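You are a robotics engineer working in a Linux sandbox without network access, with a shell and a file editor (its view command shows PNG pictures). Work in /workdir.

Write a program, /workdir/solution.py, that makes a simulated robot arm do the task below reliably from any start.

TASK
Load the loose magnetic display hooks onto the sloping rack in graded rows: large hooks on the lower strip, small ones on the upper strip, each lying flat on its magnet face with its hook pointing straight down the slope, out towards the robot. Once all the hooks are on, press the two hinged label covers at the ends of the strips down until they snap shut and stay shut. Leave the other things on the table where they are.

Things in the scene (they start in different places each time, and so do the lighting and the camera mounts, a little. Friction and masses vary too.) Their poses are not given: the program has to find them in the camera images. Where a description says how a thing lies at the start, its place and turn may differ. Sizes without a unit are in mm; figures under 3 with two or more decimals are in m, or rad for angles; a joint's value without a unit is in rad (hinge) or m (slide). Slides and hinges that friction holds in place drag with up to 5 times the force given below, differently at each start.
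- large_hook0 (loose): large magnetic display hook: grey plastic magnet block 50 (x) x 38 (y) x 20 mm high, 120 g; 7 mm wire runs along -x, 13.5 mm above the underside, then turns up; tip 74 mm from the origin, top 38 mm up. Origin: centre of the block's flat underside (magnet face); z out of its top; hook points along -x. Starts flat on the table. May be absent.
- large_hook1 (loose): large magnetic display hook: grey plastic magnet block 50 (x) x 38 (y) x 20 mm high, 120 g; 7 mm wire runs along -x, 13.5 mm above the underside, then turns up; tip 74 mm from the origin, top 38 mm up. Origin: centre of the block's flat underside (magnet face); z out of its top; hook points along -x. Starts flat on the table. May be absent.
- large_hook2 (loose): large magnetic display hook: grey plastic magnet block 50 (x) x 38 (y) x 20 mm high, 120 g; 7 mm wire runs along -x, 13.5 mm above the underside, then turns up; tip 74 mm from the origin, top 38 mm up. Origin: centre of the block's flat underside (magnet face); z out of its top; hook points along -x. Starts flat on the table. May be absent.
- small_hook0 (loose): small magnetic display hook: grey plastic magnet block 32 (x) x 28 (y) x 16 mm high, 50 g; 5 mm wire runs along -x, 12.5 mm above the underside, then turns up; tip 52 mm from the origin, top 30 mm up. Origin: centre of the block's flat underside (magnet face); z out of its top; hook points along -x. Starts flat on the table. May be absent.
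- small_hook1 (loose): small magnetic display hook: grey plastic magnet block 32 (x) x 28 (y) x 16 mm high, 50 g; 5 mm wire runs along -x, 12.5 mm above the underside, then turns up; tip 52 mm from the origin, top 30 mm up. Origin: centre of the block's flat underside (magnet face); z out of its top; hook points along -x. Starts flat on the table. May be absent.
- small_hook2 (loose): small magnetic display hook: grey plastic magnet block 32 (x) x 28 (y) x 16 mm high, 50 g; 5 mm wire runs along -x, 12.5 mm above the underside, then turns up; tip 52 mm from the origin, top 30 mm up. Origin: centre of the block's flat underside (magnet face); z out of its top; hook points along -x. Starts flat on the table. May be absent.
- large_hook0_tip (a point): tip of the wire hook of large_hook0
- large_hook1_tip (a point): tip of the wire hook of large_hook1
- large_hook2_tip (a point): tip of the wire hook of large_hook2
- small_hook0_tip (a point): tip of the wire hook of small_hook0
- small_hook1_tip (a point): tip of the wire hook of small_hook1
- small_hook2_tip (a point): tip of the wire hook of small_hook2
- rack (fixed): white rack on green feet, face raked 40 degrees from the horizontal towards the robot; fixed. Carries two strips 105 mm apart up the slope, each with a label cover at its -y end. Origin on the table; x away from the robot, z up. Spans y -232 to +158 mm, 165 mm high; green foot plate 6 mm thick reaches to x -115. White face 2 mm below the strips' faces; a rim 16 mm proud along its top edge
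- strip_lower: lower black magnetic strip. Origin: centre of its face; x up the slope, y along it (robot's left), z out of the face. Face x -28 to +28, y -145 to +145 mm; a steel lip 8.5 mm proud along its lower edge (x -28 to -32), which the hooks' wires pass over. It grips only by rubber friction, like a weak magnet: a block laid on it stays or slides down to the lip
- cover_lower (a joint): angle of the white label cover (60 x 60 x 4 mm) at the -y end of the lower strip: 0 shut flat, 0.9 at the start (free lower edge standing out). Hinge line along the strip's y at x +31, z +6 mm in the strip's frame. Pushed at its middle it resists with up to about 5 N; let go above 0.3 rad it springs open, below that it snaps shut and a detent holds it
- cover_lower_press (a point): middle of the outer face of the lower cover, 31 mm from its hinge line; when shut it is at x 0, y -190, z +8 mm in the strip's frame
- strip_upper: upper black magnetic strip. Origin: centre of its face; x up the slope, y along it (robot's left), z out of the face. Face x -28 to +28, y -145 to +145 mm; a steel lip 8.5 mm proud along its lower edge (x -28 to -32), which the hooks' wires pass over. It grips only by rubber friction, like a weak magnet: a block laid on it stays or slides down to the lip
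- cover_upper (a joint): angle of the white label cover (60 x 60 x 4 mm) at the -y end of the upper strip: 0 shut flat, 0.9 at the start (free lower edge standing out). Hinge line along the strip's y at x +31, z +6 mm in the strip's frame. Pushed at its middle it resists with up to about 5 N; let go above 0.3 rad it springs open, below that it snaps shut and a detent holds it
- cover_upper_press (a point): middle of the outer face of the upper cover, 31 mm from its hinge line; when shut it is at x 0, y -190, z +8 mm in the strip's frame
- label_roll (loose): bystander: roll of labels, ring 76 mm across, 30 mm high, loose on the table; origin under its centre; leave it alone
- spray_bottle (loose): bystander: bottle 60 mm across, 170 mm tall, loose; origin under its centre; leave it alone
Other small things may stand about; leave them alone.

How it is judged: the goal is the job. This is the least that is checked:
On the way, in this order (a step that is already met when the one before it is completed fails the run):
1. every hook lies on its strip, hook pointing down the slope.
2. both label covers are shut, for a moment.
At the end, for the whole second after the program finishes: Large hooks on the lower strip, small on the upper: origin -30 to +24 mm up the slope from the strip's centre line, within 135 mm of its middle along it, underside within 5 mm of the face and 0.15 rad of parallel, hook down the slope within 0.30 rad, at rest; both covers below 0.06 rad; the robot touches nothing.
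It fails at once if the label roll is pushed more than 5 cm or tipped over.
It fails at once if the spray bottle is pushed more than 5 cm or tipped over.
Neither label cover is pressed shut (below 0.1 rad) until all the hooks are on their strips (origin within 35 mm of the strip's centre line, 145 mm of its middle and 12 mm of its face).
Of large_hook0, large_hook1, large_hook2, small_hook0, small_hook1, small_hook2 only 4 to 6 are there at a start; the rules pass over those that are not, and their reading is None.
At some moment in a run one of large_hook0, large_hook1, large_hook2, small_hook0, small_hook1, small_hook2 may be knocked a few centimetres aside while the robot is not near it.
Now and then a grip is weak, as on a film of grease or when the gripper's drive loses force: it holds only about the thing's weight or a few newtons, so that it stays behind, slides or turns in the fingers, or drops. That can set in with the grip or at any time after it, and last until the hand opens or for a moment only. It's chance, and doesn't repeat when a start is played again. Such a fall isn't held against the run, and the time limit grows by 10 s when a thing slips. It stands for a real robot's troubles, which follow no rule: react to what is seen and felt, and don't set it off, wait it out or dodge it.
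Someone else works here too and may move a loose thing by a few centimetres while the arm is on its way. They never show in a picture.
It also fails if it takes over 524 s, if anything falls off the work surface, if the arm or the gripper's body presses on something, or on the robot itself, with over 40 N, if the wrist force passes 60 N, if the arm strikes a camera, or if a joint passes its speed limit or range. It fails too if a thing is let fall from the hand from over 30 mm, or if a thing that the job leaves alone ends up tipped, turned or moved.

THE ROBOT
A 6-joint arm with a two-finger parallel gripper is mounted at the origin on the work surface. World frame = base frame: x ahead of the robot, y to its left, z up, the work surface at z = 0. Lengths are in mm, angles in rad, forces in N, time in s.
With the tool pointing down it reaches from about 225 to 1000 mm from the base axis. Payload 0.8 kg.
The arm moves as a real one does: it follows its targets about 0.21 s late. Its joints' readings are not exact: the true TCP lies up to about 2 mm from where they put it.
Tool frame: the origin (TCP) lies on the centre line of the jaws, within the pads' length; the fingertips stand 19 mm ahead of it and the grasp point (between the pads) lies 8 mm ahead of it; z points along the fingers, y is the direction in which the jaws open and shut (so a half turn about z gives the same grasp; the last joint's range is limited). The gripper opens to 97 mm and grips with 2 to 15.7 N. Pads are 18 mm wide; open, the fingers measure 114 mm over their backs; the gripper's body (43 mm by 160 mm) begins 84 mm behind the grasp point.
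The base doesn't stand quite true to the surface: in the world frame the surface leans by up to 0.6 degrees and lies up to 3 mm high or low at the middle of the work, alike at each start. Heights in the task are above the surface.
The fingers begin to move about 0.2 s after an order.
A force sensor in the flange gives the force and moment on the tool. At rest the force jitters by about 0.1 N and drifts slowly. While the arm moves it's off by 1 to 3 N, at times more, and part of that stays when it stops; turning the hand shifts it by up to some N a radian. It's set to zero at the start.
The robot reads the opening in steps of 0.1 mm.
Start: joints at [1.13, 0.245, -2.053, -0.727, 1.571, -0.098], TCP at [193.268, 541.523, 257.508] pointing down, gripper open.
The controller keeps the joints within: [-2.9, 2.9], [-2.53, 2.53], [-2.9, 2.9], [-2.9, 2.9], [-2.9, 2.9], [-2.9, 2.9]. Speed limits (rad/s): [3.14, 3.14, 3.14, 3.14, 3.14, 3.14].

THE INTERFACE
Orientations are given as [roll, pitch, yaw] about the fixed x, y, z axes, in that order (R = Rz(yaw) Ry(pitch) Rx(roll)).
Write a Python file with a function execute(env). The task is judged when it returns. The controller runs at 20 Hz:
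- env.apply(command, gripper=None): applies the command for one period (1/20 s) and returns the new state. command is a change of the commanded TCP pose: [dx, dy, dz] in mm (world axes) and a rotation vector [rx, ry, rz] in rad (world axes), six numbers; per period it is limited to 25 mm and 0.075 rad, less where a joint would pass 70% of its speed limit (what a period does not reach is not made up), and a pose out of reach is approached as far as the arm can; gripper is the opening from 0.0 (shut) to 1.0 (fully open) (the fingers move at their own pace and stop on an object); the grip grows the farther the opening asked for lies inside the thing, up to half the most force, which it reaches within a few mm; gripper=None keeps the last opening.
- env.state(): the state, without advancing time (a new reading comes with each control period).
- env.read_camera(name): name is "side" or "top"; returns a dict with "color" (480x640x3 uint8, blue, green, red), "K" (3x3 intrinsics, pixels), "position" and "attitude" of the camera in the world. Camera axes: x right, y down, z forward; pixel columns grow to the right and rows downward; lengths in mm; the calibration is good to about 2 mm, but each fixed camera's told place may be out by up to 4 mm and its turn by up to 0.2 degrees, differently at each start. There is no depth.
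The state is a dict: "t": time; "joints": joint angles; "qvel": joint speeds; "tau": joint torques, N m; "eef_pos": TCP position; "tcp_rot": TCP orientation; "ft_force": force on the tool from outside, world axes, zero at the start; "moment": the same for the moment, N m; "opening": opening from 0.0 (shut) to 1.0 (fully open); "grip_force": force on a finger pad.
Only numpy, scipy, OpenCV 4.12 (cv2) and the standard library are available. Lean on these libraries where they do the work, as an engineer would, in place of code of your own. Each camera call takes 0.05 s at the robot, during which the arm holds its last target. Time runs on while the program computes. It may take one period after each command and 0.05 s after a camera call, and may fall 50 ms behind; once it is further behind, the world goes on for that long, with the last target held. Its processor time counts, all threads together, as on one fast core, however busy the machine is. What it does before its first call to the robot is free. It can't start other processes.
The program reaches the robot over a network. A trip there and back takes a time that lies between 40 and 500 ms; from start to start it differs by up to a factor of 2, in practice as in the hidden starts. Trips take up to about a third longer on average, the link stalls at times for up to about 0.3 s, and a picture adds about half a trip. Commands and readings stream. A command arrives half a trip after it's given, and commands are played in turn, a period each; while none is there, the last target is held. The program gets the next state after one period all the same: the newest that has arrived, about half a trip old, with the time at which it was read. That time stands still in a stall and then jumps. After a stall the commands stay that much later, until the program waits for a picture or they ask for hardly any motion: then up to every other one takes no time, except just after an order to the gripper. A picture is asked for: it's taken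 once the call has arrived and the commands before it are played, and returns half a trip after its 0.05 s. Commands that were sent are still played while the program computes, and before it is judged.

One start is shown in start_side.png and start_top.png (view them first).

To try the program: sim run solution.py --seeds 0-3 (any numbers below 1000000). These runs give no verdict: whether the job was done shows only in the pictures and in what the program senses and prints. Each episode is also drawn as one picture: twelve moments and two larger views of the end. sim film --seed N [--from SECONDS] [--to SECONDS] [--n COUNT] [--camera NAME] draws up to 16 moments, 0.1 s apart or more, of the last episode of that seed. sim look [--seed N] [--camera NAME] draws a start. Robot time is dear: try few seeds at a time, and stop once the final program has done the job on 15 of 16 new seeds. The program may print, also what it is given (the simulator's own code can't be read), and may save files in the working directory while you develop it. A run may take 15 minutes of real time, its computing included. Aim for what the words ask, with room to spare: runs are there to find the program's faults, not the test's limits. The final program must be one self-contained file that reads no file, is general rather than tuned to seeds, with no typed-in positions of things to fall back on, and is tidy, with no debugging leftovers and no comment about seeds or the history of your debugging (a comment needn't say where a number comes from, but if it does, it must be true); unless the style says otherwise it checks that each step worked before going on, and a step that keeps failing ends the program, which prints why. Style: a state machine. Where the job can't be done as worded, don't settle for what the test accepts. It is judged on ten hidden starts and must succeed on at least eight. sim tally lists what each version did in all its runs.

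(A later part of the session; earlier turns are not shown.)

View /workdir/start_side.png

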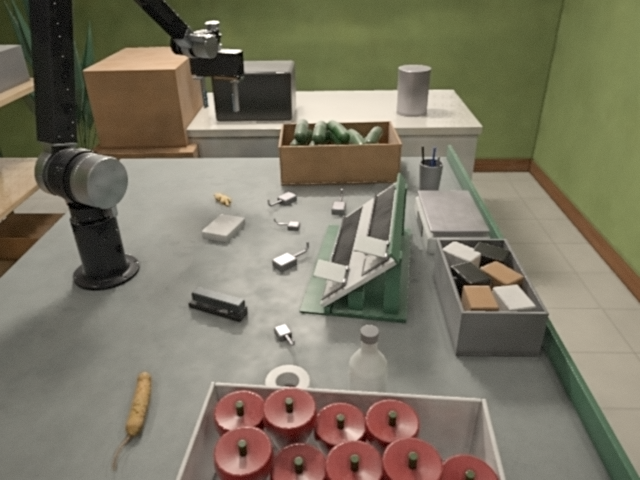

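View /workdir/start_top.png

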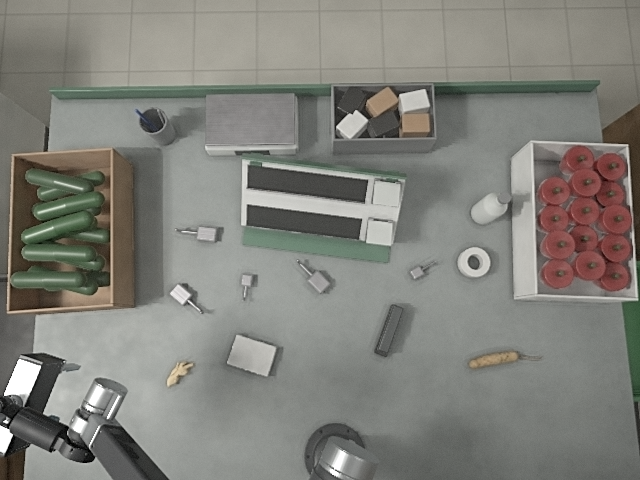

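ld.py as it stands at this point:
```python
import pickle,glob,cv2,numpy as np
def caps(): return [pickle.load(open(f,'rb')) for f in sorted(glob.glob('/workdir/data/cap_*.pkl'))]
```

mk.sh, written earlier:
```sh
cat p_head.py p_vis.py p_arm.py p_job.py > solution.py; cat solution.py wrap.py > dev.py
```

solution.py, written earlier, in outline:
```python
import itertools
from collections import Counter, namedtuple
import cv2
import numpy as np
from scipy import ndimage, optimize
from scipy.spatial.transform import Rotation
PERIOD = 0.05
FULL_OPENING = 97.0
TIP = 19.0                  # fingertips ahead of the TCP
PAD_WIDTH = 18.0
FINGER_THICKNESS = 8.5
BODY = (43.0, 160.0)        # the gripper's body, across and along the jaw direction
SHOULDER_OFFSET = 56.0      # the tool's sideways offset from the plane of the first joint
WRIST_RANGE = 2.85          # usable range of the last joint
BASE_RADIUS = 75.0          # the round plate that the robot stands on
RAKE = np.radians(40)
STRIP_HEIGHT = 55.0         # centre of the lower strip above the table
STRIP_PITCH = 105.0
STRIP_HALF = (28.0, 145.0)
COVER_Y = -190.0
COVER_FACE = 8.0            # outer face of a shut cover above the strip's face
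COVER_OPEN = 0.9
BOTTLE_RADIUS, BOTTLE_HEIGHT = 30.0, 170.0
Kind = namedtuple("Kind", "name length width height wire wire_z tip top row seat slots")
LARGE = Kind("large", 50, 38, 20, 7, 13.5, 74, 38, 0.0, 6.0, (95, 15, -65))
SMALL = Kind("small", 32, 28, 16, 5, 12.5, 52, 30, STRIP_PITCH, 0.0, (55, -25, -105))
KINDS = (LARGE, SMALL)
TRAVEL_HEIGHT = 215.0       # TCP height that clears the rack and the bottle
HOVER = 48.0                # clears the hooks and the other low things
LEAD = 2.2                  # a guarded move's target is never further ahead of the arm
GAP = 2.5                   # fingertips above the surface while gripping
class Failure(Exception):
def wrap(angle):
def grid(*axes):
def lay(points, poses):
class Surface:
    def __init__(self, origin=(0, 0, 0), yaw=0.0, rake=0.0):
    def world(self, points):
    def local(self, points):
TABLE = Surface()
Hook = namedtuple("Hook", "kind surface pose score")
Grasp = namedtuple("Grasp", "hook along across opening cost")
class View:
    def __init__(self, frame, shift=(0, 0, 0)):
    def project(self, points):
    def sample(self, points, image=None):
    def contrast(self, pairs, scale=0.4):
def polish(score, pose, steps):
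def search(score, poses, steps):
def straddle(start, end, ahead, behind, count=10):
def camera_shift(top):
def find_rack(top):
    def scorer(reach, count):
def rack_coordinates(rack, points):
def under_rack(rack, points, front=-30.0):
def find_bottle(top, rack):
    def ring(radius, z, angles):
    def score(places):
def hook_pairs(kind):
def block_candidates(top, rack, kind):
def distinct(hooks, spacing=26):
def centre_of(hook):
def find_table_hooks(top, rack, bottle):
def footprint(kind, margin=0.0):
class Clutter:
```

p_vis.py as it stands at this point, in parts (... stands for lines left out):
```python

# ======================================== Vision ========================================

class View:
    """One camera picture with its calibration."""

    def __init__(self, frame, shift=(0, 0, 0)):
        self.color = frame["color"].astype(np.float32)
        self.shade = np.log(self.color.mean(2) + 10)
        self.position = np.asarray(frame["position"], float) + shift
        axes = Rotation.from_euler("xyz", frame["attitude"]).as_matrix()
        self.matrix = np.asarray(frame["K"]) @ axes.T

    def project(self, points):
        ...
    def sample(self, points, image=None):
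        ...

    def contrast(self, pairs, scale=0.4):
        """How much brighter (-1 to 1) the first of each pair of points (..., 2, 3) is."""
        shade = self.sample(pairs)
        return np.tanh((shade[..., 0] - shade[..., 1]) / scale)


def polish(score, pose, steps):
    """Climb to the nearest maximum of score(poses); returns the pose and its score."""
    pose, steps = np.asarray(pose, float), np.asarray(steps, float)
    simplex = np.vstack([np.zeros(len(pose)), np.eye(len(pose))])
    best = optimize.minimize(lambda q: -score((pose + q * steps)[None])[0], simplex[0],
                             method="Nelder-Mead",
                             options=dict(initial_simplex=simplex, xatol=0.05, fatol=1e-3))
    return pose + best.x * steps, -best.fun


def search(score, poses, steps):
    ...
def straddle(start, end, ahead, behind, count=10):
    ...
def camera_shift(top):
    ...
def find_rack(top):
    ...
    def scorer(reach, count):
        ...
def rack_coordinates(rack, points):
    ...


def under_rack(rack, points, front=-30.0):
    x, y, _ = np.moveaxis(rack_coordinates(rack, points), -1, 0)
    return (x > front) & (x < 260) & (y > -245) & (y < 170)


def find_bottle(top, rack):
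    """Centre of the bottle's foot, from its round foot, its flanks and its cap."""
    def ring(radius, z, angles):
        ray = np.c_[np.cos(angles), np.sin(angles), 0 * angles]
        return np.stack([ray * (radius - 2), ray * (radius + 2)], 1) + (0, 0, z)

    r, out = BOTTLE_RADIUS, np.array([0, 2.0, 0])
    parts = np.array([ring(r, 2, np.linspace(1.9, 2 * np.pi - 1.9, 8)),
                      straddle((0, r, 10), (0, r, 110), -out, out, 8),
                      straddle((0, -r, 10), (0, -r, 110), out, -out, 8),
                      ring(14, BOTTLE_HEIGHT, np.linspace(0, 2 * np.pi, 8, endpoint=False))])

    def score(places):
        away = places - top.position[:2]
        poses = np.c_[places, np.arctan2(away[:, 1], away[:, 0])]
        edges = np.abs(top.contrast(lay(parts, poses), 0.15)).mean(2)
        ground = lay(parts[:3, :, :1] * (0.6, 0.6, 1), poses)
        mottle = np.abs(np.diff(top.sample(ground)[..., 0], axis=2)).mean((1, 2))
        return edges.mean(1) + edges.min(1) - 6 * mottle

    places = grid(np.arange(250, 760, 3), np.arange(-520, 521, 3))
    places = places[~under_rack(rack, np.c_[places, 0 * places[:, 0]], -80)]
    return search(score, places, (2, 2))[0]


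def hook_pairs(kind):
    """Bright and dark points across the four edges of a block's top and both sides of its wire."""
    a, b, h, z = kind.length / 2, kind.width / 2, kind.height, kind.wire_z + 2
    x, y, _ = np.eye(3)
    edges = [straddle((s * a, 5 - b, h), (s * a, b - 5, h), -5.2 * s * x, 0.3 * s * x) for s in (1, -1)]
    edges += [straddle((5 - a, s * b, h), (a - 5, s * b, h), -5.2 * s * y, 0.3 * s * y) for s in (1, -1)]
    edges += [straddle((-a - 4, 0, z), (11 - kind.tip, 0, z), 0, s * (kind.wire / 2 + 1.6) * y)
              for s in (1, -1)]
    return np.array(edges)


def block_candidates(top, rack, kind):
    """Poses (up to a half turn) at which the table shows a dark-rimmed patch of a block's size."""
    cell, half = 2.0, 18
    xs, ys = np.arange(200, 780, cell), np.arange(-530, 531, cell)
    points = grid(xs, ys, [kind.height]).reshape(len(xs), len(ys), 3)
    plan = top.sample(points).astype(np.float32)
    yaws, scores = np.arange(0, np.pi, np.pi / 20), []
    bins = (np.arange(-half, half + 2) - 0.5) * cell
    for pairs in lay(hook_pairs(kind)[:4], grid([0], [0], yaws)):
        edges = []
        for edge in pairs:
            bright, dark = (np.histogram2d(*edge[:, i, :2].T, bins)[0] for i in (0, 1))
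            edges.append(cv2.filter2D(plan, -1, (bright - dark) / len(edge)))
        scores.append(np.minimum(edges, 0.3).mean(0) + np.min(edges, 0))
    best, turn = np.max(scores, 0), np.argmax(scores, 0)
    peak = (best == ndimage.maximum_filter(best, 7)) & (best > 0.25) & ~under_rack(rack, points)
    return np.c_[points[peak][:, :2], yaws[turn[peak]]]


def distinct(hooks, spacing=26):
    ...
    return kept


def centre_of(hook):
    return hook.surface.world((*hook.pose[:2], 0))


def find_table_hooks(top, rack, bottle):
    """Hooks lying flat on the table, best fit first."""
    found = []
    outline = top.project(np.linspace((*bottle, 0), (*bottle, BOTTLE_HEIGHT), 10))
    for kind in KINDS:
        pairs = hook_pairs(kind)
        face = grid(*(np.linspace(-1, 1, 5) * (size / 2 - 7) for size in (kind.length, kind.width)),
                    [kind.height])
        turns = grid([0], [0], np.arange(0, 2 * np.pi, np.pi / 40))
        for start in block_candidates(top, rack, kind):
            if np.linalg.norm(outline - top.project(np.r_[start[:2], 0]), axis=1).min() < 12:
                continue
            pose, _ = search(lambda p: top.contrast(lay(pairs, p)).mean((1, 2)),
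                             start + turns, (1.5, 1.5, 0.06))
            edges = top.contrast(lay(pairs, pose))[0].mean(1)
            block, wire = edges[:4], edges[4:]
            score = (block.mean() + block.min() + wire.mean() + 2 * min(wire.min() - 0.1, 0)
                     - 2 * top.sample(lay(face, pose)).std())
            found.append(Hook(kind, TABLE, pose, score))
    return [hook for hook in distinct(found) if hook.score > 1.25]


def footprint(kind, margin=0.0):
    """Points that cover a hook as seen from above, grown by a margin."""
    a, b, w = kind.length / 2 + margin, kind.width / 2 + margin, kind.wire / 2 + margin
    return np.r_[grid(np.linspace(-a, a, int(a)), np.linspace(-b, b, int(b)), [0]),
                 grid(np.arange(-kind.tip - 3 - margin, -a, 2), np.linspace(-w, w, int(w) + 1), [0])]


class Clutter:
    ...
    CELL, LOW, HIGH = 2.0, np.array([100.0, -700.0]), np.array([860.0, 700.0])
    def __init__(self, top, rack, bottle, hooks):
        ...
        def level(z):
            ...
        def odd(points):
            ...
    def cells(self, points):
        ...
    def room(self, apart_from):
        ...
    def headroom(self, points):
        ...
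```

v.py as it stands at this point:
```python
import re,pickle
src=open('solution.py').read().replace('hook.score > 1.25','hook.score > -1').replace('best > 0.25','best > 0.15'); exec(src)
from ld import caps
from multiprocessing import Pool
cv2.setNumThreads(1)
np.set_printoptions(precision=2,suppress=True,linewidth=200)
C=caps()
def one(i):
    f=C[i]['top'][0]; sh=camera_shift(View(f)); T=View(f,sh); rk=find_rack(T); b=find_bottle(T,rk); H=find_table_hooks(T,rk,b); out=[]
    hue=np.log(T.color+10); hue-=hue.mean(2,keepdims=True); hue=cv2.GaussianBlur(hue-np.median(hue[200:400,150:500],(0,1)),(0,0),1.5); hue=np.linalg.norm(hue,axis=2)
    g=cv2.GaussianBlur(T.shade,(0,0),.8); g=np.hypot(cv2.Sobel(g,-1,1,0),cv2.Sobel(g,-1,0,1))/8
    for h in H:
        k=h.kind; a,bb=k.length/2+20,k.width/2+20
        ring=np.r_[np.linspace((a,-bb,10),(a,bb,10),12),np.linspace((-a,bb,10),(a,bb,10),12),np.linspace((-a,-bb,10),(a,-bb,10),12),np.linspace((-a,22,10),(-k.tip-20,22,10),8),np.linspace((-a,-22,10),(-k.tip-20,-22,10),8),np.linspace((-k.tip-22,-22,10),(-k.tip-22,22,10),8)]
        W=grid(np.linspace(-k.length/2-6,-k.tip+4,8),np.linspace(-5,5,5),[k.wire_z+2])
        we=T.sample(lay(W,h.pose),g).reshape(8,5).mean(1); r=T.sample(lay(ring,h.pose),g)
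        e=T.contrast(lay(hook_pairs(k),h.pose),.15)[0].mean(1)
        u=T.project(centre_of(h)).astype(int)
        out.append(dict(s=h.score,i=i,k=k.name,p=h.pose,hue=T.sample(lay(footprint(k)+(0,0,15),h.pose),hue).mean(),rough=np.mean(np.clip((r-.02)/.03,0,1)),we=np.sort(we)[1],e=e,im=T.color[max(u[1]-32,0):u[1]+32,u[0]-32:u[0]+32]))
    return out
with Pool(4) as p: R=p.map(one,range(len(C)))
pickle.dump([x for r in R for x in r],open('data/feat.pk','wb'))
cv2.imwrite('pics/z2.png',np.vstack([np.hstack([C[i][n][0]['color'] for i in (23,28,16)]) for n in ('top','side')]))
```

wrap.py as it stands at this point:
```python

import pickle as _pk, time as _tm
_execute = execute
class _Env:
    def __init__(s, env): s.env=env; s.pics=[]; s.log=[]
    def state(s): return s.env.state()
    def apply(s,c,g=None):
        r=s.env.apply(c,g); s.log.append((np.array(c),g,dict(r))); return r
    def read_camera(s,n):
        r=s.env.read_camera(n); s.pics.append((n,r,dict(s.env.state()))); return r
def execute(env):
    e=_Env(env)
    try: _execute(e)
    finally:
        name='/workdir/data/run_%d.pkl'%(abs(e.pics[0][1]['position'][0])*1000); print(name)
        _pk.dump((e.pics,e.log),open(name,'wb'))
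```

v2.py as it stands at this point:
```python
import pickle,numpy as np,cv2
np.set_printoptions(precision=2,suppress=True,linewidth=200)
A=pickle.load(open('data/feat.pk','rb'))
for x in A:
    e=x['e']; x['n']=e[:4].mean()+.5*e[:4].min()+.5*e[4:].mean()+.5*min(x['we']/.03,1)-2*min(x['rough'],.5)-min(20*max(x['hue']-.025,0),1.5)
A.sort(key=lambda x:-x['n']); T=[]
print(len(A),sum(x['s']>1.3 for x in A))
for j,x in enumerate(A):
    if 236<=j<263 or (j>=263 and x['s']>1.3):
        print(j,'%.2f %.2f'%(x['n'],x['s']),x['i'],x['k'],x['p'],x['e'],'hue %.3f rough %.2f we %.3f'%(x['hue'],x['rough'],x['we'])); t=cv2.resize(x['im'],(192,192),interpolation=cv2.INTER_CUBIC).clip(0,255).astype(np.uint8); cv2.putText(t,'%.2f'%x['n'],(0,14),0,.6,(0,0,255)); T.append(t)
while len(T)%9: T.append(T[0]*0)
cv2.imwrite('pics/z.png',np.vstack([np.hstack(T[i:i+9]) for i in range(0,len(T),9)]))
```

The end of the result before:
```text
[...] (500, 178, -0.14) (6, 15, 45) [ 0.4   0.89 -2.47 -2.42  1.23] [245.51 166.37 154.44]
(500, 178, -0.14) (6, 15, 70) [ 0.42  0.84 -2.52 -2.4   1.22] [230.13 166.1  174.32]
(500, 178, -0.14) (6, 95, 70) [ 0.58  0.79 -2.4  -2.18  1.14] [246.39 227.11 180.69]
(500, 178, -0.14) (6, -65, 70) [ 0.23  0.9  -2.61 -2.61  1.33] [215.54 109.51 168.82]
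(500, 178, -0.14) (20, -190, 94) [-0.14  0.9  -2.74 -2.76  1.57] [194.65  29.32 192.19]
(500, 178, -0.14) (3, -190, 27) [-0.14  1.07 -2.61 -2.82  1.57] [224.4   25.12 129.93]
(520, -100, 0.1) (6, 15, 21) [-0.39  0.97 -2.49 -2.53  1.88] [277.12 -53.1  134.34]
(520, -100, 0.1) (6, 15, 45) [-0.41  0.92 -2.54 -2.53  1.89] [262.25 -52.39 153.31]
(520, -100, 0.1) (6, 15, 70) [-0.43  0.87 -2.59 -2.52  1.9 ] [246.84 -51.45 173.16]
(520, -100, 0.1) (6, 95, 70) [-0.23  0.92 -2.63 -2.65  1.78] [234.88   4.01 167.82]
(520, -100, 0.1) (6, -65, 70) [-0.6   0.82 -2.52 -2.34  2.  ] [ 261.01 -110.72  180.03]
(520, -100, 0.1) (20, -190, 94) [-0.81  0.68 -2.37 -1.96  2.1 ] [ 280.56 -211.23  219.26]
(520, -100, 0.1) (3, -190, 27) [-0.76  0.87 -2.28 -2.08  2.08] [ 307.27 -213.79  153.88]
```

```bash
cd /workdir; python3 - <<'E'
s=open('p_vis.py').read()
a=s.index('def find_bottle'); b=s.index('def hook_pairs')
s=s[:a]+'''def find_bottle(top, side, rack):
    """Centre of the bottle's foot, from its outline in both pictures."""
    def ring(radius, z, angles):
        ray = np.c_[np.cos(angles), np.sin(angles), 0 * angles]
        return np.stack([ray * (radius - 2), ray * (radius + 2)], 1) + (0, 0, z)

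    def flanks(radius, low, high, reach):
        out = np.array([0, reach, 0])
        return [straddle((0, s * radius, low), (0, s * radius, high), -s * out, s * out, 8) for s in (1, -1)]

    r, cap = BOTTLE_RADIUS, 13
    from_top = np.array([ring(r, 2, np.linspace(1.9, 2 * np.pi - 1.9, 8)), *flanks(r, 10, 110, 2),
                         ring(cap + 1, BOTTLE_HEIGHT, np.linspace(0, 2 * np.pi, 8, endpoint=False))])
    from_side = np.array(flanks(r, 70, 110, 7) + flanks(cap, BOTTLE_HEIGHT - 18, BOTTLE_HEIGHT, 7))

    def facing(view, places):
        away = places - view.position[:2]
        return np.c_[places, np.arctan2(away[:, 1], away[:, 0])]

    def score(places):
        edges = np.abs(top.contrast(lay(from_top, facing(top, places)), 0.15)).mean(2)
        profile = np.abs(side.contrast(lay(from_side, facing(side, places)), 0.15).mean(2))
        inside = lay(from_top[:3, :, 0] * (0.6, 0.6, 1), facing(top, places))
        mottle = np.abs(np.diff(top.sample(inside), axis=2)).mean((1, 2))
        return edges.mean(1) + edges.min(1) + 0.6 * profile.mean(1) - 6 * mottle

    places = grid(np.arange(250, 780, 4), np.arange(-520, 521, 4))
    places = places[~under_rack(rack, np.c_[places, 0 * places[:, 0]], -80)]
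    return search(score, places, (2, 2))[0]


'''+s[b:]
s=s.replace('''        self.position = np.asarray(frame''','''        soft = cv2.GaussianBlur(self.shade, (0, 0), 0.8)
        self.edges = np.hypot(cv2.Sobel(soft, -1, 1, 0), cv2.Sobel(soft, -1, 0, 1)) / 8
        hue = cv2.GaussianBlur(np.log(self.color + 10) - self.shade[..., None], (0, 0), 1)
        self.tint = np.linalg.norm(hue - np.median(hue[::4, ::4], (0, 1)), axis=2)
        self.position = np.asarray(frame''')
s=s.replace('''"""One camera picture with its calibration."""''','''"""One calibrated picture: its log brightness, edge strength and departure from the table's grey."""''')
s=s.replace("np.arange(200, 780, cell)","np.arange(220, 750, cell)").replace("best > 0.25","best > 0.2")
a=s.index('def find_table_hooks'); b=s.index('def footprint')
s=s[:a]+'''def likeness(top, kind, pose):
    """How like a hook this fit is: a whole rim, a wire, no colour, and bare table around it."""
    edges = top.contrast(lay(hook_pairs(kind), pose), 0.15)[0].mean(1)
    block, ridge = np.abs(edges[:4]), edges[4:].mean()
    wire = grid(np.linspace(-kind.length / 2 - 6, 4 - kind.tip, 8), np.linspace(-5, 5, 5), [kind.wire_z + 2])
    wire = np.sort(top.sample(lay(wire, pose), top.edges).reshape(8, 5).mean(1))[1]
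    tint = top.sample(lay(footprint(kind, -4) + (0, 0, kind.height), pose), top.tint).mean()
    a, b, end = kind.length / 2 + 20, kind.width / 2 + 20, -kind.tip - 20
    corners = np.array([(a, b), (-a, b), (-a, 22), (end, 22), (end, -22), (-a, -22), (-a, -b), (a, -b)])
    around = np.linspace(corners, np.roll(corners, 1, 0), 10, endpoint=False).reshape(-1, 2)
    around = lay(np.c_[around, np.full(len(around), 10)], pose)
    shade = top.sample(around)
    rough = np.maximum(ramp(top.sample(around, top.edges), 0.02, 0.05),
                       ramp(shade - np.median(shade), 0.15, 0.3)).mean()
    return (block.mean() + 0.5 * block.min() + 0.5 * ridge + 0.5 * ramp(wire, 0, 0.03)
            - 2 * min(rough, 0.4) - 1.5 * ramp(tint, 0.04, 0.11))


def find_table_hooks(top, rack, bottle):
    """Everything on the table that resembles a hook lying flat, best first."""
    found = []
    outline = top.project(np.linspace((*bottle, 0), (*bottle, BOTTLE_HEIGHT), 10))
    turns = grid([0], [0], np.arange(0, 2 * np.pi, np.pi / 40))
    for kind in KINDS:
        pairs = hook_pairs(kind)
        for start in block_candidates(top, rack, kind):
            if np.linalg.norm(outline - top.project(np.r_[start[:2], 0]), axis=1).min() > 12:
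                pose, _ = search(lambda p: top.contrast(lay(pairs, p)).mean((1, 2)),
                                 start + turns, (1.5, 1.5, 0.06))
                found.append(Hook(kind, TABLE, pose, likeness(top, kind, pose)))
    return distinct(found)


def skin(kind):
    """Patches of a hook's surface: points, and outward normals scaled by the patches' areas."""
    size, points, normals = np.array([kind.length, kind.width, kind.height]) - 1.0, [], []
    for axis, sign in itertools.product(range(3), (1, -1)):
        counts = np.round(size / 4).astype(int)
        spans = [((np.arange(n) + 0.5) / n - 0.5) * s for n, s in zip(counts, size)]
        spans[axis] = [sign * size[axis] / 2]
        face = grid(*spans) + (0, 0, kind.height / 2)
        points.append(face)
        normals.append(np.tile(np.eye(3)[axis] * sign * size.prod() / size[axis] / len(face), (len(face), 1)))
    return np.concatenate(points), np.concatenate(normals)


def wire_line(kind):
    """Points along a hook's wire, from the block to the tip."""
    knee = (12 - kind.tip, 0, kind.wire_z)
    return np.r_[np.linspace((-kind.length / 2 - 2, 0, kind.wire_z), knee, 12),
                 np.linspace(knee, (-kind.tip, 0, kind.top - 3), 5)[1:]]


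def find_rack_hooks(top, empty, rack):
    """Hooks on the rack's face, from what has changed since it was empty."""
    change = top.shade - empty.shade
    change -= np.median(change)
    a, b = STRIP_HALF
    black, white = (np.median(empty.sample(rack.world(grid([x], np.arange(-b, b, 10), [0]))))
                    for x in (0, STRIP_PITCH / 2))
    covered = np.where(empty.shade < (black + white) / 2 - 0.2,
                       ramp(change, 0.05, 0.45), ramp(np.abs(change), 0.1, 0.5))
    covered = np.where(empty.tint > 0.15, ramp(empty.tint - top.tint, 0.02, 0.16), covered)
    touched = np.maximum(covered, ramp(np.abs(change), 0.05, 0.3))
    sight = (top.position - rack.origin) @ rack.axes
    sight /= np.linalg.norm(sight)

    def scorer(kind):
        points, normals = skin(kind)
        wire = wire_line(kind)

        def score(poses):
            area = np.maximum(lay(normals, poses * (0, 0, 1)) @ sight, 0)
            block = (area * (2 * top.sample(rack.world(lay(points, poses)), covered) - 1)).sum(1)
            line = 2 * top.sample(rack.world(lay(wire, poses)), touched).mean(1) - 1
            return block + line * kind.wire * kind.tip
        return score

    found = []
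    places = grid(np.arange(-a - 8, STRIP_PITCH + a + 8, 4), np.arange(-b - 10, b + 10, 4), [12])
    while len(found) < 6:
        starts = places[top.sample(rack.world(places), cv2.blur(covered, (7, 7))) > 0.7, :2]
        if not len(starts):
            break
        turns = np.arange(0, 2 * np.pi, np.pi / 8)
        poses = np.c_[np.repeat(starts[::2], len(turns), 0), np.tile(turns, len(starts[::2]))]
        fits = [Hook(kind, rack, *search(scorer(kind), poses, (2, 2, 0.1))) for kind in KINDS]
        hook = max(fits, key=lambda fit: fit.score)
        if hook.score < 300:
            break
        found.append(hook._replace(score=hook.score / (hook.kind.length * hook.kind.width)))
        pixels = top.project(rack.world(lay(skin(hook.kind)[0], hook.pose)[0]))
        hull = cv2.convexHull(pixels.round().astype(np.int32))
        cv2.fillConvexPoly(covered, hull, 0)
    return found


def stayed_put(before, after, hook):
    """Correlation of two pictures from one camera, where the hook lay in the first."""
    points = np.r_[skin(hook.kind)[0] * (1.3, 1.3, 1), wire_line(hook.kind)]
    points = hook.surface.world(lay(points, hook.pose)[0])
    detail = [view.sample(points, view.shade - cv2.GaussianBlur(view.shade, (0, 0), 4))
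              for view in (before, after)]
    return np.corrcoef(*detail)[0, 1]


'''+s[b:]
s=s.replace('''def polish(''','''def ramp(value, low, high):
    return np.clip((value - low) / (high - low), 0, 1)


def polish(''')
open('p_vis.py','w').write(s)
E
sh mk.sh; cat > v.py <<'E'
from solution import *
import pickle,time
from ld import caps
from multiprocessing import Pool
cv2.setNumThreads(1)
np.set_printoptions(precision=2,suppress=True,linewidth=200)
C=caps()
def one(i):
    f=C[i]['top'][0]; sh=camera_shift(View(f)); T=View(f,sh); rk=find_rack(T); t=time.process_time(); b=find_bottle(T,View(C[i]['side'][0]),rk); t1=time.process_time(); H=find_table_hooks(T,rk,b)
    return '%d %s %s t %.1f %.1f'%(i,b.round(),' '.join('%s%.2f'%(h.kind.name[0],h.score) for h in H[:7]),t1-t,time.process_time()-t1)
with Pool(4) as p: print('\n'.join(p.map(one,range(len(C)))))
for f in (291479,276297,285952):
    pics,log=pickle.load(open('data/run_%d.pkl'%f,'rb'))
    sh=camera_shift(View(pics[0][1])); E=View(pics[0][1],sh); rk=find_rack(E)
    for j,(n,fr,s) in enumerate(pics):
        if j and n=='top' and s['eef_pos'][1]>530:
            T=View(fr,sh); t=time.process_time(); H=find_rack_hooks(T,E,rk); t=time.process_time()-t
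            S=View(pics[j+1][1]); c=[]
            if j+2<len(pics):
                HH=find_table_hooks(T,rk,np.array([640,-400.])); h=min(HH,key=lambda h:np.linalg.norm(h.pose[:2]-pics[j+2][2]['eef_pos'][:2])); c=stayed_put(S,View(pics[j+2][1]),h)
                fr2=dict(pics[j+2][1]); c=[c]+[stayed_put(S,View(fr2,d),h) for d in((10,0,0),(0,15,0))]
            print('%.0f %.1fs'%(s['t'],t),np.array(c),' '.join('%s%s%.2f'%(h.kind.name[0],h.pose,h.score) for h in H))
E
python3 v.py
```

```text
0 [ 644. -412.] s2.47 l2.30 l2.12 s2.12 l1.92 s0.67 s0.62 t 0.4 1.4
1 [ 656. -388.] s2.29 l2.27 l2.18 s2.16 l1.82 s0.54 s0.52 t 0.4 1.3
2 [ 626. -360.] l2.37 s2.36 s2.33 s2.30 l2.29 s1.00 s0.80 t 0.4 1.3
3 [ 642. -368.] l2.39 s2.33 s2.30 l2.27 s2.24 l2.03 s0.75 t 0.4 1.3
4 [ 665. -382.] l2.41 s2.38 l2.17 s2.11 l2.10 s0.95 s0.61 t 0.4 1.3
5 [ 653. -420.] s2.42 s2.35 l2.34 s2.30 l2.07 l2.03 l0.90 t 0.4 1.4
6 [ 622. -416.] l2.37 l2.35 l2.31 s2.24 s2.23 s2.22 s0.80 t 0.4 1.4
7 [ 670. -426.] l2.38 s2.31 l2.13 s2.13 s0.73 s0.73 s0.51 t 0.4 1.3
8 [ 674. -404.] s2.45 s2.40 l2.40 l2.37 s0.96 s0.55 s0.55 t 0.4 1.4
9 [ 624. -379.] l2.47 l2.46 s2.44 l2.42 s1.99 s0.57 s0.55 t 0.4 1.3
10 [ 582. -384.] l2.38 l2.37 s2.37 s2.26 s2.06 s0.66 s0.60 t 0.4 1.4
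11 [ 596. -390.] l2.39 s2.38 s2.37 l2.35 l2.35 s2.25 s0.85 t 0.4 1.4
12 [ 662. -400.] l2.49 s2.46 l2.22 s2.19 l2.00 s0.99 s0.69 t 0.4 1.3
13 [ 626. -402.] l2.35 l2.24 s2.20 l1.98 s0.93 s0.85 s0.80 t 0.4 1.5
14 [ 674. -384.] l2.49 s2.47 l2.47 l2.21 l0.90 s0.63 s0.62 t 0.4 1.4
15 [ 666. -386.] l2.42 s2.41 s2.39 s2.35 l2.31 l2.20 s0.89 t 0.4 1.5
16 [ 590. -408.] s2.28 s2.15 l2.15 s1.95 s0.58 s0.45 s0.41 t 0.4 1.2
17 [ 593. -417.] s2.45 l2.39 s2.30 l2.13 l2.10 l0.80 s0.69 t 0.4 1.4
18 [ 658. -388.] s2.46 s2.41 l2.37 s2.37 l2.35 l2.35 s0.96 t 0.4 1.4
19 [ 624. -394.] s2.48 s2.47 l2.47 l2.39 s2.34 l2.26 s0.78 t 0.4 1.5
20 [ 649. -391.] l2.47 l2.43 s2.42 s2.23 l2.12 s0.85 s0.58 t 0.4 1.4
21 [ 676. -415.] l2.50 s2.43 s2.42 l2.41 s2.38 l2.35 l0.74 t 0.4 1.3
22 [ 610. -393.] s2.39 l2.34 l2.30 s2.15 s2.06 l1.97 s0.54 t 0.4 1.3
23 [ 586. -387.] l2.46 l2.34 s2.29 s2.07 s0.76 s0.62 s0.52 t 0.4 1.3
24 [ 609. -416.] s2.49 s2.49 l2.45 s1.93 l0.69 s0.60 s0.57 t 0.3 1.3
25 [ 653. -380.] s2.45 s2.37 l2.37 l2.34 l2.21 s0.65 s0.62 t 0.4 1.3
26 [ 622. -396.] s2.45 l2.29 l2.07 s2.05 s2.02 l1.92 s0.76 t 0.4 1.3
27 [ 608. -414.] s2.41 l2.40 s2.34 s2.27 l2.12 l2.06 s0.59 t 0.4 1.4
28 [ 742. -352.] l2.43 l2.41 s2.33 s2.33 l1.69 s1.08 s0.67 t 0.4 1.4
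29 [ 616. -372.] s2.49 l2.46 s2.44 s2.41 l2.27 s0.89 s0.68 t 0.4 1.4
30 [ 615. -383.] s2.46 s2.46 s2.45 l2.37 l2.27 l1.60 s1.22 t 0.3 1.4
31 [ 614. -421.] l2.45 s2.39 s2.18 l2.17 s0.57 s0.57 s0.29 t 0.4 1.2
32 [ 618. -391.] s2.42 l2.31 s2.30 l2.27 l2.10 s2.03 s0.95 t 0.4 1.3
33 [ 614. -423.] s2.42 l2.42 l2.36 l2.28 s2.28 s0.95 s0.89 t 0.4 1.3
34 [ 615. -391.] s2.34 s2.26 l2.11 l2.10 s0.92 s0.55 s0.52 t 0.3 1.3
35 [ 659. -379.] l2.44 l2.40 l2.33 s2.26 s2.25 s2.18 s0.90 t 0.4 1.3
36 [ 644. -426.] l2.45 l2.41 s2.40 s2.39 s2.33 s0.83 s0.70 t 0.4 1.3
37 [ 634. -387.] s2.46 s2.44 s2.24 l2.20 s0.78 s0.60 s0.57 t 0.4 1.3
38 [ 619. -367.] s2.49 l2.48 s2.43 l2.42 l2.37 s2.24 s0.91 t 0.4 1.4
39 [ 665. -415.] s2.37 s2.31 l2.13 l2.10 s2.09 l0.89 s0.81 t 0.4 1.3
40 [ 596. -397.] s2.46 l2.40 s2.32 l2.27 s2.22 s0.79 s0.78 t 0.4 1.3
41 [ 655. -416.] s2.42 s2.41 l2.39 s2.38 l2.35 l2.34 s0.64 t 0.4 1.3
42 [ 648. -419.] l2.30 l2.23 s2.23 l2.15 s1.83 s0.74 s0.61 t 0.4 1.3
43 [ 660. -389.] l2.37 l2.36 s2.17 s2.00 s1.93 s0.87 s0.83 t 0.4 1.3
44 [ 595. -358.] l2.43 s2.41 l2.40 s2.25 s2.03 l1.97 s0.71 t 0.4 1.4
45 [ 632. -350.] s2.30 s2.27 l2.25 l2.14 l2.13 s2.10 s0.78 t 0.4 1.3
46 [ 613. -372.] l2.21 l2.18 s2.16 l1.91 s1.85 s1.71 s0.69 t 0.4 1.3
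47 [ 629. -390.] s2.46 l2.45 l2.37 l2.30 s2.24 s2.24 s0.61 t 0.4 1.3
2 0.0s [0.99 0.42 0.11] 
61 0.1s [ 0.99  0.26 -0.13] s[88.17 57.79 -0.  ]0.98
120 0.1s [0.99 0.65 0.03] s[87.92 57.9   0.02]0.98 s[ 90.93 -22.03   0.03]1.01
179 0.2s [0.98 0.47 0.31] s[88.21 57.84 -0.01]0.98 s[ 90.93 -22.07   0.03]1.01 s[  91.44 -102.29    0.01]0.99
238 0.4s [0.93 0.17 0.42] l[-1.39 97.    0.08]0.83 s[87.69 57.89  0.02]0.98 s[ 90.93 -22.07   0.03]1.01 s[  91.44 -102.22    0.01]0.99
278 0.3s [0.94 0.06 0.46] l[-4.09 97.16  0.09]0.81 s[ 90.93 -22.05   0.03]1.00 s[88.16 57.9  -0.02]0.99 s[  91.45 -102.21    0.01]0.99
335 0.5s [0.95 0.65 0.41] l[-0.56 21.96  4.67]0.74 l[-0.27 93.34  1.58]0.68 s[88.18 57.78 -0.  ]0.98 s[ 90.93 -22.08   0.03]1.02 s[  91.44 -102.22    0.01]0.99
395 0.7s [-0.07  0.06 -0.09] l[ -0.57 -61.51   0.  ]0.96 l[-1.69 22.22  4.7 ]0.75 l[-1.72 93.51  1.55]0.68 s[88.21 57.89 -0.02]0.98 s[ 90.93 -22.08   0.03]1.02 s[  91.6  -102.26    0.01]1.00
429 0.7s [] l[-1.77 22.08  4.71]0.74 l[ -0.57 -61.49   0.01]0.96 l[-1.83 96.23  1.45]0.69 s[88.11 57.88 -0.02]0.98 s[ 90.93 -22.09   0.03]1.01 s[  91.55 -102.19    0.01]1.00
1 0.0s [ 0.96  0.47 -0.14] 
34 0.0s [ 0.98  0.31 -0.01] 
66 0.0s [ 0.98  0.62 -0.06] 
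111 0.0s [0.97 0.4  0.03] s[89.32 56.14  0.02]0.99
156 0.1s [ 0.99 -0.39  0.18] s[ 91.71 -23.9   -0.  ]0.97 s[89.31 56.18  0.02]1.00
203 0.2s [0.98 0.46 0.17] s[ 91.7  -23.86  -0.  ]0.96 s[  91.8  -104.06    0.02]0.97 s[89.27 56.13  0.03]0.99
248 0.3s [ 0.99  0.45 -0.15] l[-0.46 95.22  0.08]0.99 s[ 91.7  -23.89  -0.  ]0.97 s[  91.79 -104.06    0.02]0.98 s[89.33 56.06  0.02]0.99
295 0.5s [ 0.34 -0.12 -0.07] l[-0.53 95.23  0.08]0.99 l[-0.91 16.01  0.08]0.95 s[89.32 56.18  0.02]0.99 s[  91.81 -104.13    0.02]0.97 s[ 91.87 -23.72   0.01]0.96
324 0.5s [] l[-0.52 95.23  0.08]0.99 l[-1.48 15.99  0.09]0.96 s[89.31 56.19  0.02]0.99 s[  91.8  -104.09    0.02]0.97 s[ 91.64 -23.72   0.01]0.96
1 0.0s [1.   0.45 0.05] 
46 0.1s [ 0.89  0.35 -0.14] s[92.6  58.45  0.02]1.13
94 0.1s [0.9  0.3  0.04] s[91.87 87.78  0.03]1.12 s[ 92.38 -21.95   0.02]1.14
124 0.1s [0.85 0.36 0.13] s[91.93 87.78  0.03]1.13 s[ 92.53 -21.81   0.02]1.15
175 0.2s [0.96 0.52 0.24] l[-1.73 98.9   0.04]0.95 s[93.54 87.88  0.05]1.13 s[ 92.39 -22.04   0.02]1.15
224 0.4s [0.98 0.52 0.4 ] l[-1.74 98.97  0.02]0.97 l[ 1.48 22.28  4.69]0.83 s[91.96 87.76  0.04]1.13 s[ 92.43 -22.61   0.01]1.15
270 0.6s [0.27 0.28 0.1 ] l[ 0.1  22.24  1.57]0.84 l[-1.65 99.67  1.7 ]0.86 l[ -1.24 -57.21   4.72]0.84 s[91.96 87.76  0.04]1.14 s[ 92.42 -21.99   0.02]1.15
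299 0.6s [] l[-1.69 98.78  0.04]0.98 l[-1.08 18.29  0.06]0.91 l[ -1.93 -60.91   0.06]0.87 s[91.96 87.74  0.04]1.14 s[ 92.42 -22.45   0.01]1.15
```

```bash
cd /workdir; cat > v.py <<'E'
src=open('solution.py').read().replace("    sight = (top","    global DBG; DBG=(covered.copy(),touched.copy(),change)\n    sight = (top"); exec(src)
import pickle,time
np.set_printoptions(precision=2,suppress=True,linewidth=200)
rows=[]
for f in (291479,276297,285952):
    pics,log=pickle.load(open('data/run_%d.pkl'%f,'rb'))
    sh=camera_shift(View(pics[0][1])); E=View(pics[0][1],sh); rk=find_rack(E)
    fr=[p for p in pics if p[0]=='top' and p[2]['eef_pos'][1]>530][-2][1]
    T=View(fr,sh); H=find_rack_hooks(T,E,rk); print(' '.join('%s%s%.2f'%(h.kind.name[0],h.pose,h.score) for h in H))
    x,y=T.project(rk.origin).astype(int)
    rows.append(np.hstack([cv2.resize(np.clip(a[y-55:y+40,x-65:x+65],0,255).astype(np.uint8),None,fx=5,fy=5,interpolation=0) for a in (DBG[0]*255,DBG[1]*255,128+DBG[2]*150)]))
cv2.imwrite('pics/z.png',np.vstack(rows))
E
python3 v.py
```

View /workdir/pics/z.png

```text
l[ -0.57 -61.51   0.  ]0.96 l[-1.69 22.22  4.7 ]0.75 l[-1.72 93.51  1.55]0.68 s[88.21 57.89 -0.02]0.98 s[ 90.93 -22.08   0.03]1.02 s[  91.6  -102.26    0.01]1.00
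l[-0.53 95.23  0.08]0.99 l[-0.91 16.01  0.08]0.95 s[89.32 56.18  0.02]0.99 s[  91.81 -104.13    0.02]0.97 s[ 91.87 -23.72   0.01]0.96
l[ 0.1  22.24  1.57]0.84 l[-1.65 99.67  1.7 ]0.86 l[ -1.24 -57.21   4.72]0.84 s[91.96 87.76  0.04]1.14 s[ 92.42 -21.99   0.02]1.15
```

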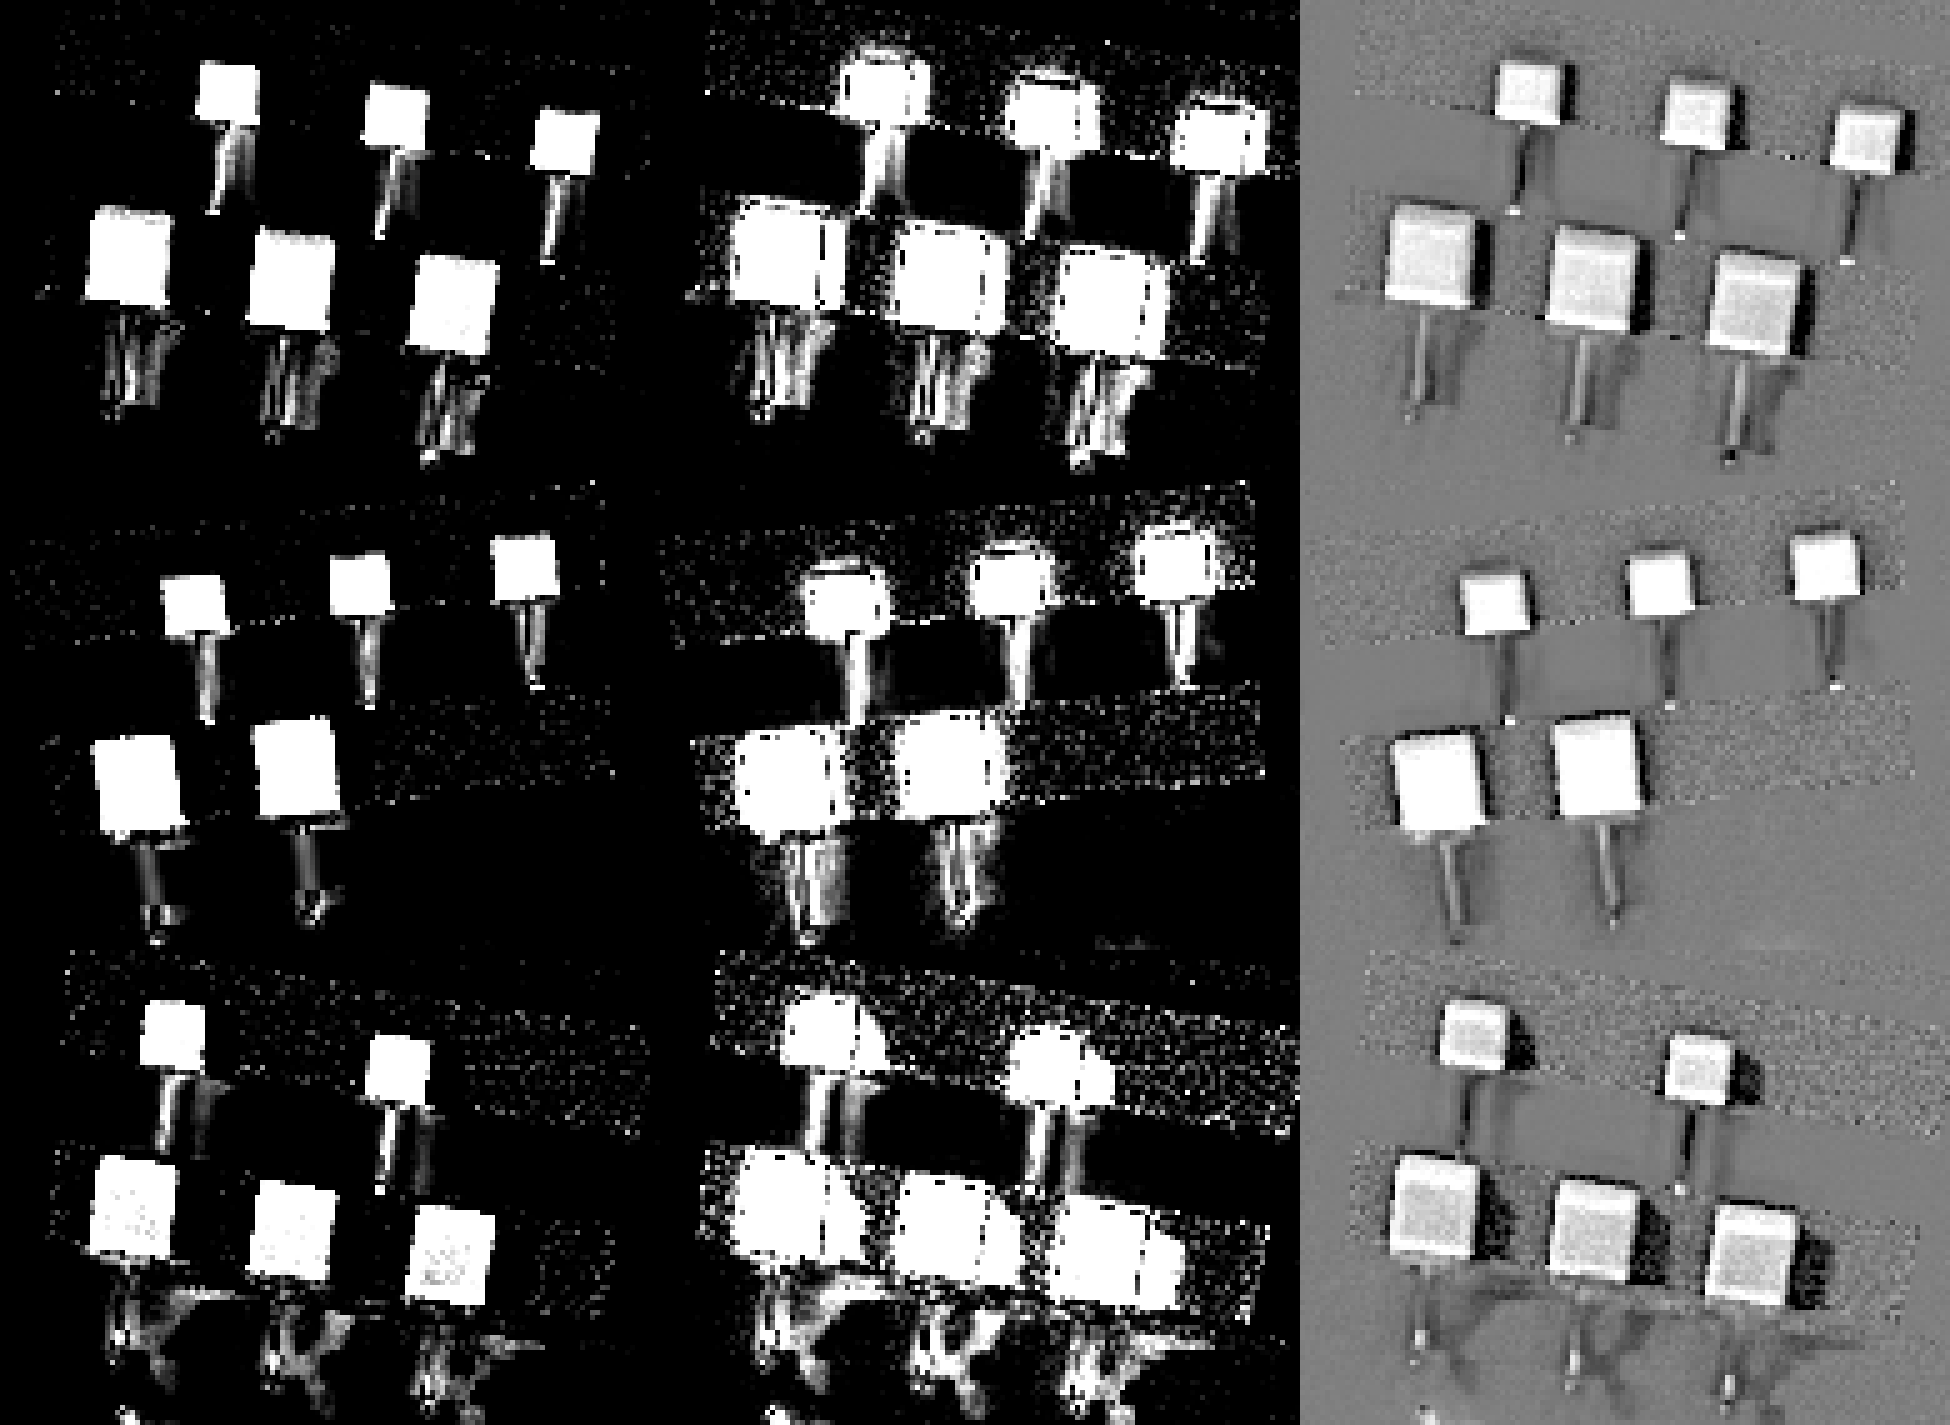

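```bash
cd /workdir; python3 - <<'E'
s=open('p_vis.py').read()
a=s.index('    covered = np.where(empty.shade'); b=s.index('def stayed_put')
s=s[:a]+'''    on_strip, on_green = empty.shade < (black + white) / 2 - 0.2, empty.tint > 0.09
    greyed = ramp(1 - top.tint / (empty.tint + 1e-3), 0.15, 0.65)
    covered = np.select([on_green, on_strip], [greyed, ramp(change, 0.05, 0.45)],
                        ramp(np.abs(change), 0.1, 0.6))
    touched = np.where(on_strip & ~on_green, covered, np.maximum(covered, ramp(np.abs(change), 0.05, 0.3)))
    sight = (top.position - rack.origin) @ rack.axes
    sight /= np.linalg.norm(sight)

    def fit(kind, poses):
        points, normals = skin(kind)
        wire = wire_line(kind) + grid([0], (0, 8, -8), [0])[:, None]

        def block(poses):
            area = np.maximum(lay(normals, poses * (0, 0, 1)) @ sight, 0)
            return (area * (2 * top.sample(rack.world(lay(points, poses)), covered) - 1)).sum(1)

        def whole(poses):
            lines = top.sample(rack.world(lay(wire, poses)), touched).mean(2)
            return block(poses) + (lines @ (2, -0.6, -0.6) - 0.6) * kind.wire * kind.tip

        start, _ = search(block, poses, (2, 2, 0.1))
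        near = grid((-3, 0, 3), (-3, 0, 3), np.arange(0, 2 * np.pi, np.pi / 24))
        pose, score = search(whole, start + near, (2, 2, 0.1))
        pose, _ = polish(block, pose, (1, 1, 0))
        return Hook(kind, rack, np.r_[pose[:2], wrap(pose[2])], score)

    found = []
    places = grid(np.arange(-a - 8, STRIP_PITCH + a + 8, 5), np.arange(-b - 10, b + 10, 5), [12])
    turns = np.arange(0, np.pi, np.pi / 6)
    while len(found) < 6:
        starts = places[top.sample(rack.world(places), cv2.blur(covered, (7, 7))) > 0.7, :2]
        if not len(starts):
            break
        poses = np.c_[np.repeat(starts, len(turns), 0), np.tile(turns, len(starts))]
        hook = max((fit(kind, poses) for kind in KINDS), key=lambda hook: hook.score)
        if hook.score < 300:
            break
        found.append(hook._replace(score=hook.score / (hook.kind.length * hook.kind.width)))
        pixels = top.project(rack.world(lay(skin(hook.kind)[0], hook.pose)[0]))
        cv2.fillConvexPoly(covered, cv2.convexHull(pixels.round().astype(np.int32)), 0)
    return found


'''+s[b:]
open('p_vis.py','w').write(s)
E
sh mk.sh; cat > rk.py <<'E'
from solution import *
import pickle,time,sys
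np.set_printoptions(precision=2,suppress=True,linewidth=200)
for f in sys.argv[1:]:
    pics,log=pickle.load(open('data/run_%s.pkl'%f,'rb'))
    sh=camera_shift(View(pics[0][1])); E=View(pics[0][1],sh); rk=find_rack(E)
    for j,(n,fr,s) in enumerate(pics):
        if j and n=='top' and s['eef_pos'][1]>530:
            T=View(fr,sh); t=time.process_time(); H=find_rack_hooks(T,E,rk); t=time.process_time()-t
            print('%.0f %.1fs'%(s['t'],t),' '.join('%s%s%.2f'%(h.kind.name[0],h.pose,h.score) for h in H))
E
python3 rk.py 291479 276297 285952
```

```text
2 0.0s 
61 0.1s s[88.03 57.89  0.02]0.99
120 0.2s s[ 91.27 -21.65   0.03]1.05 s[87.93 57.88  0.02]0.99
179 0.3s s[ 91.26 -21.65   0.03]1.05 s[  91.65 -102.25    0.01]1.06 s[88.03 57.89  0.02]0.99
238 0.5s l[-1.22 98.63  0.05]0.86 s[ 90.65 -21.75   0.03]1.05 s[  91.63 -102.21    0.01]1.06 s[88.03 57.89  0.02]1.00
278 0.4s l[-1.2  98.58  0.05]0.85 s[ 91.28 -21.64   0.03]1.04 s[  91.63 -102.22    0.01]1.06 s[88.03 57.91  0.02]0.99
335 0.6s l[-1.62 18.33  0.01]0.95 l[-1.21 98.63  0.05]0.85 s[ 91.26 -21.66   0.03]1.05 s[  91.63 -102.21    0.01]1.06 s[88.02 57.87  0.01]0.99
395 0.7s l[  3.01 -61.5    0.01]0.94 l[-1.61 18.34  0.01]0.94 l[-1.61 98.21 -0.01]0.84 s[ 91.27 -21.64   0.03]1.05 s[  91.71 -102.24    0.01]1.07 s[88.03 57.89  0.02]0.99
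429 0.7s l[ -0.62 -61.45  -0.  ]0.98 l[-1.62 18.29  0.01]0.94 l[-1.22 98.63  0.05]0.85 s[ 91.26 -21.66   0.03]1.04 s[  91.74 -102.2     0.01]1.07 s[87.96 57.93  0.01]0.99
1 0.0s 
34 0.0s 
66 0.0s 
111 0.1s s[89.14 56.42  0.02]1.01
156 0.2s s[89.13 56.38  0.02]1.01 s[ 91.92 -22.67  -0.01]1.01
203 0.3s s[  92.62 -103.      0.01]0.98 s[89.13 56.42  0.02]1.01 s[ 92.03 -23.47  -0.01]1.01
248 0.4s l[-0.47 95.33  0.09]0.93 s[  92.16 -103.44    0.01]0.99 s[89.13 56.38  0.02]1.01 s[ 92.08 -22.96  -0.01]1.01
295 0.6s l[-0.58 95.38  0.08]0.92 l[-0.85 16.58  0.08]0.95 s[  92.05 -103.86    0.01]0.98 s[89.14 56.38  0.02]1.01 s[ 92.05 -22.85  -0.01]1.00
324 0.5s l[-0.6  95.28  0.09]0.93 l[-1.07 16.62  0.09]0.95 s[  92.08 -103.64    0.01]0.98 s[89.12 56.41  0.02]1.00 s[ 92.11 -22.73  -0.01]1.00
1 0.0s 
46 0.1s s[92.65 58.16  0.02]1.21
94 0.2s s[91.91 87.79  0.03]1.20 s[ 92.93 -21.75   0.02]1.22
124 0.2s s[94.02 87.76  0.03]1.21 s[ 92.93 -21.75   0.03]1.24
175 0.3s l[-2.45 99.09  2.95]1.08 s[94.72 87.84  0.04]1.20 s[ 92.96 -21.93   0.02]1.24
224 0.4s l[-2.72 99.18  2.97]1.07 l[-0.84 18.32  0.07]0.92 s[94.02 87.76  0.03]1.20 s[ 92.49 -22.47   0.02]1.23
270 0.6s l[-2.69 99.09  2.95]1.07 l[ -1.03 -60.7    0.06]0.95 l[-0.9  18.31  0.07]0.92 s[93.95 87.75  0.04]1.21 s[ 92.95 -21.93   0.02]1.24
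299 0.6s l[-2.71 99.13  2.96]1.07 l[ -1.04 -60.72   0.06]0.97 l[-0.49 18.29  0.04]0.92 s[94.01 87.8   0.03]1.21 s[ 92.94 -21.82   0.02]1.24
```

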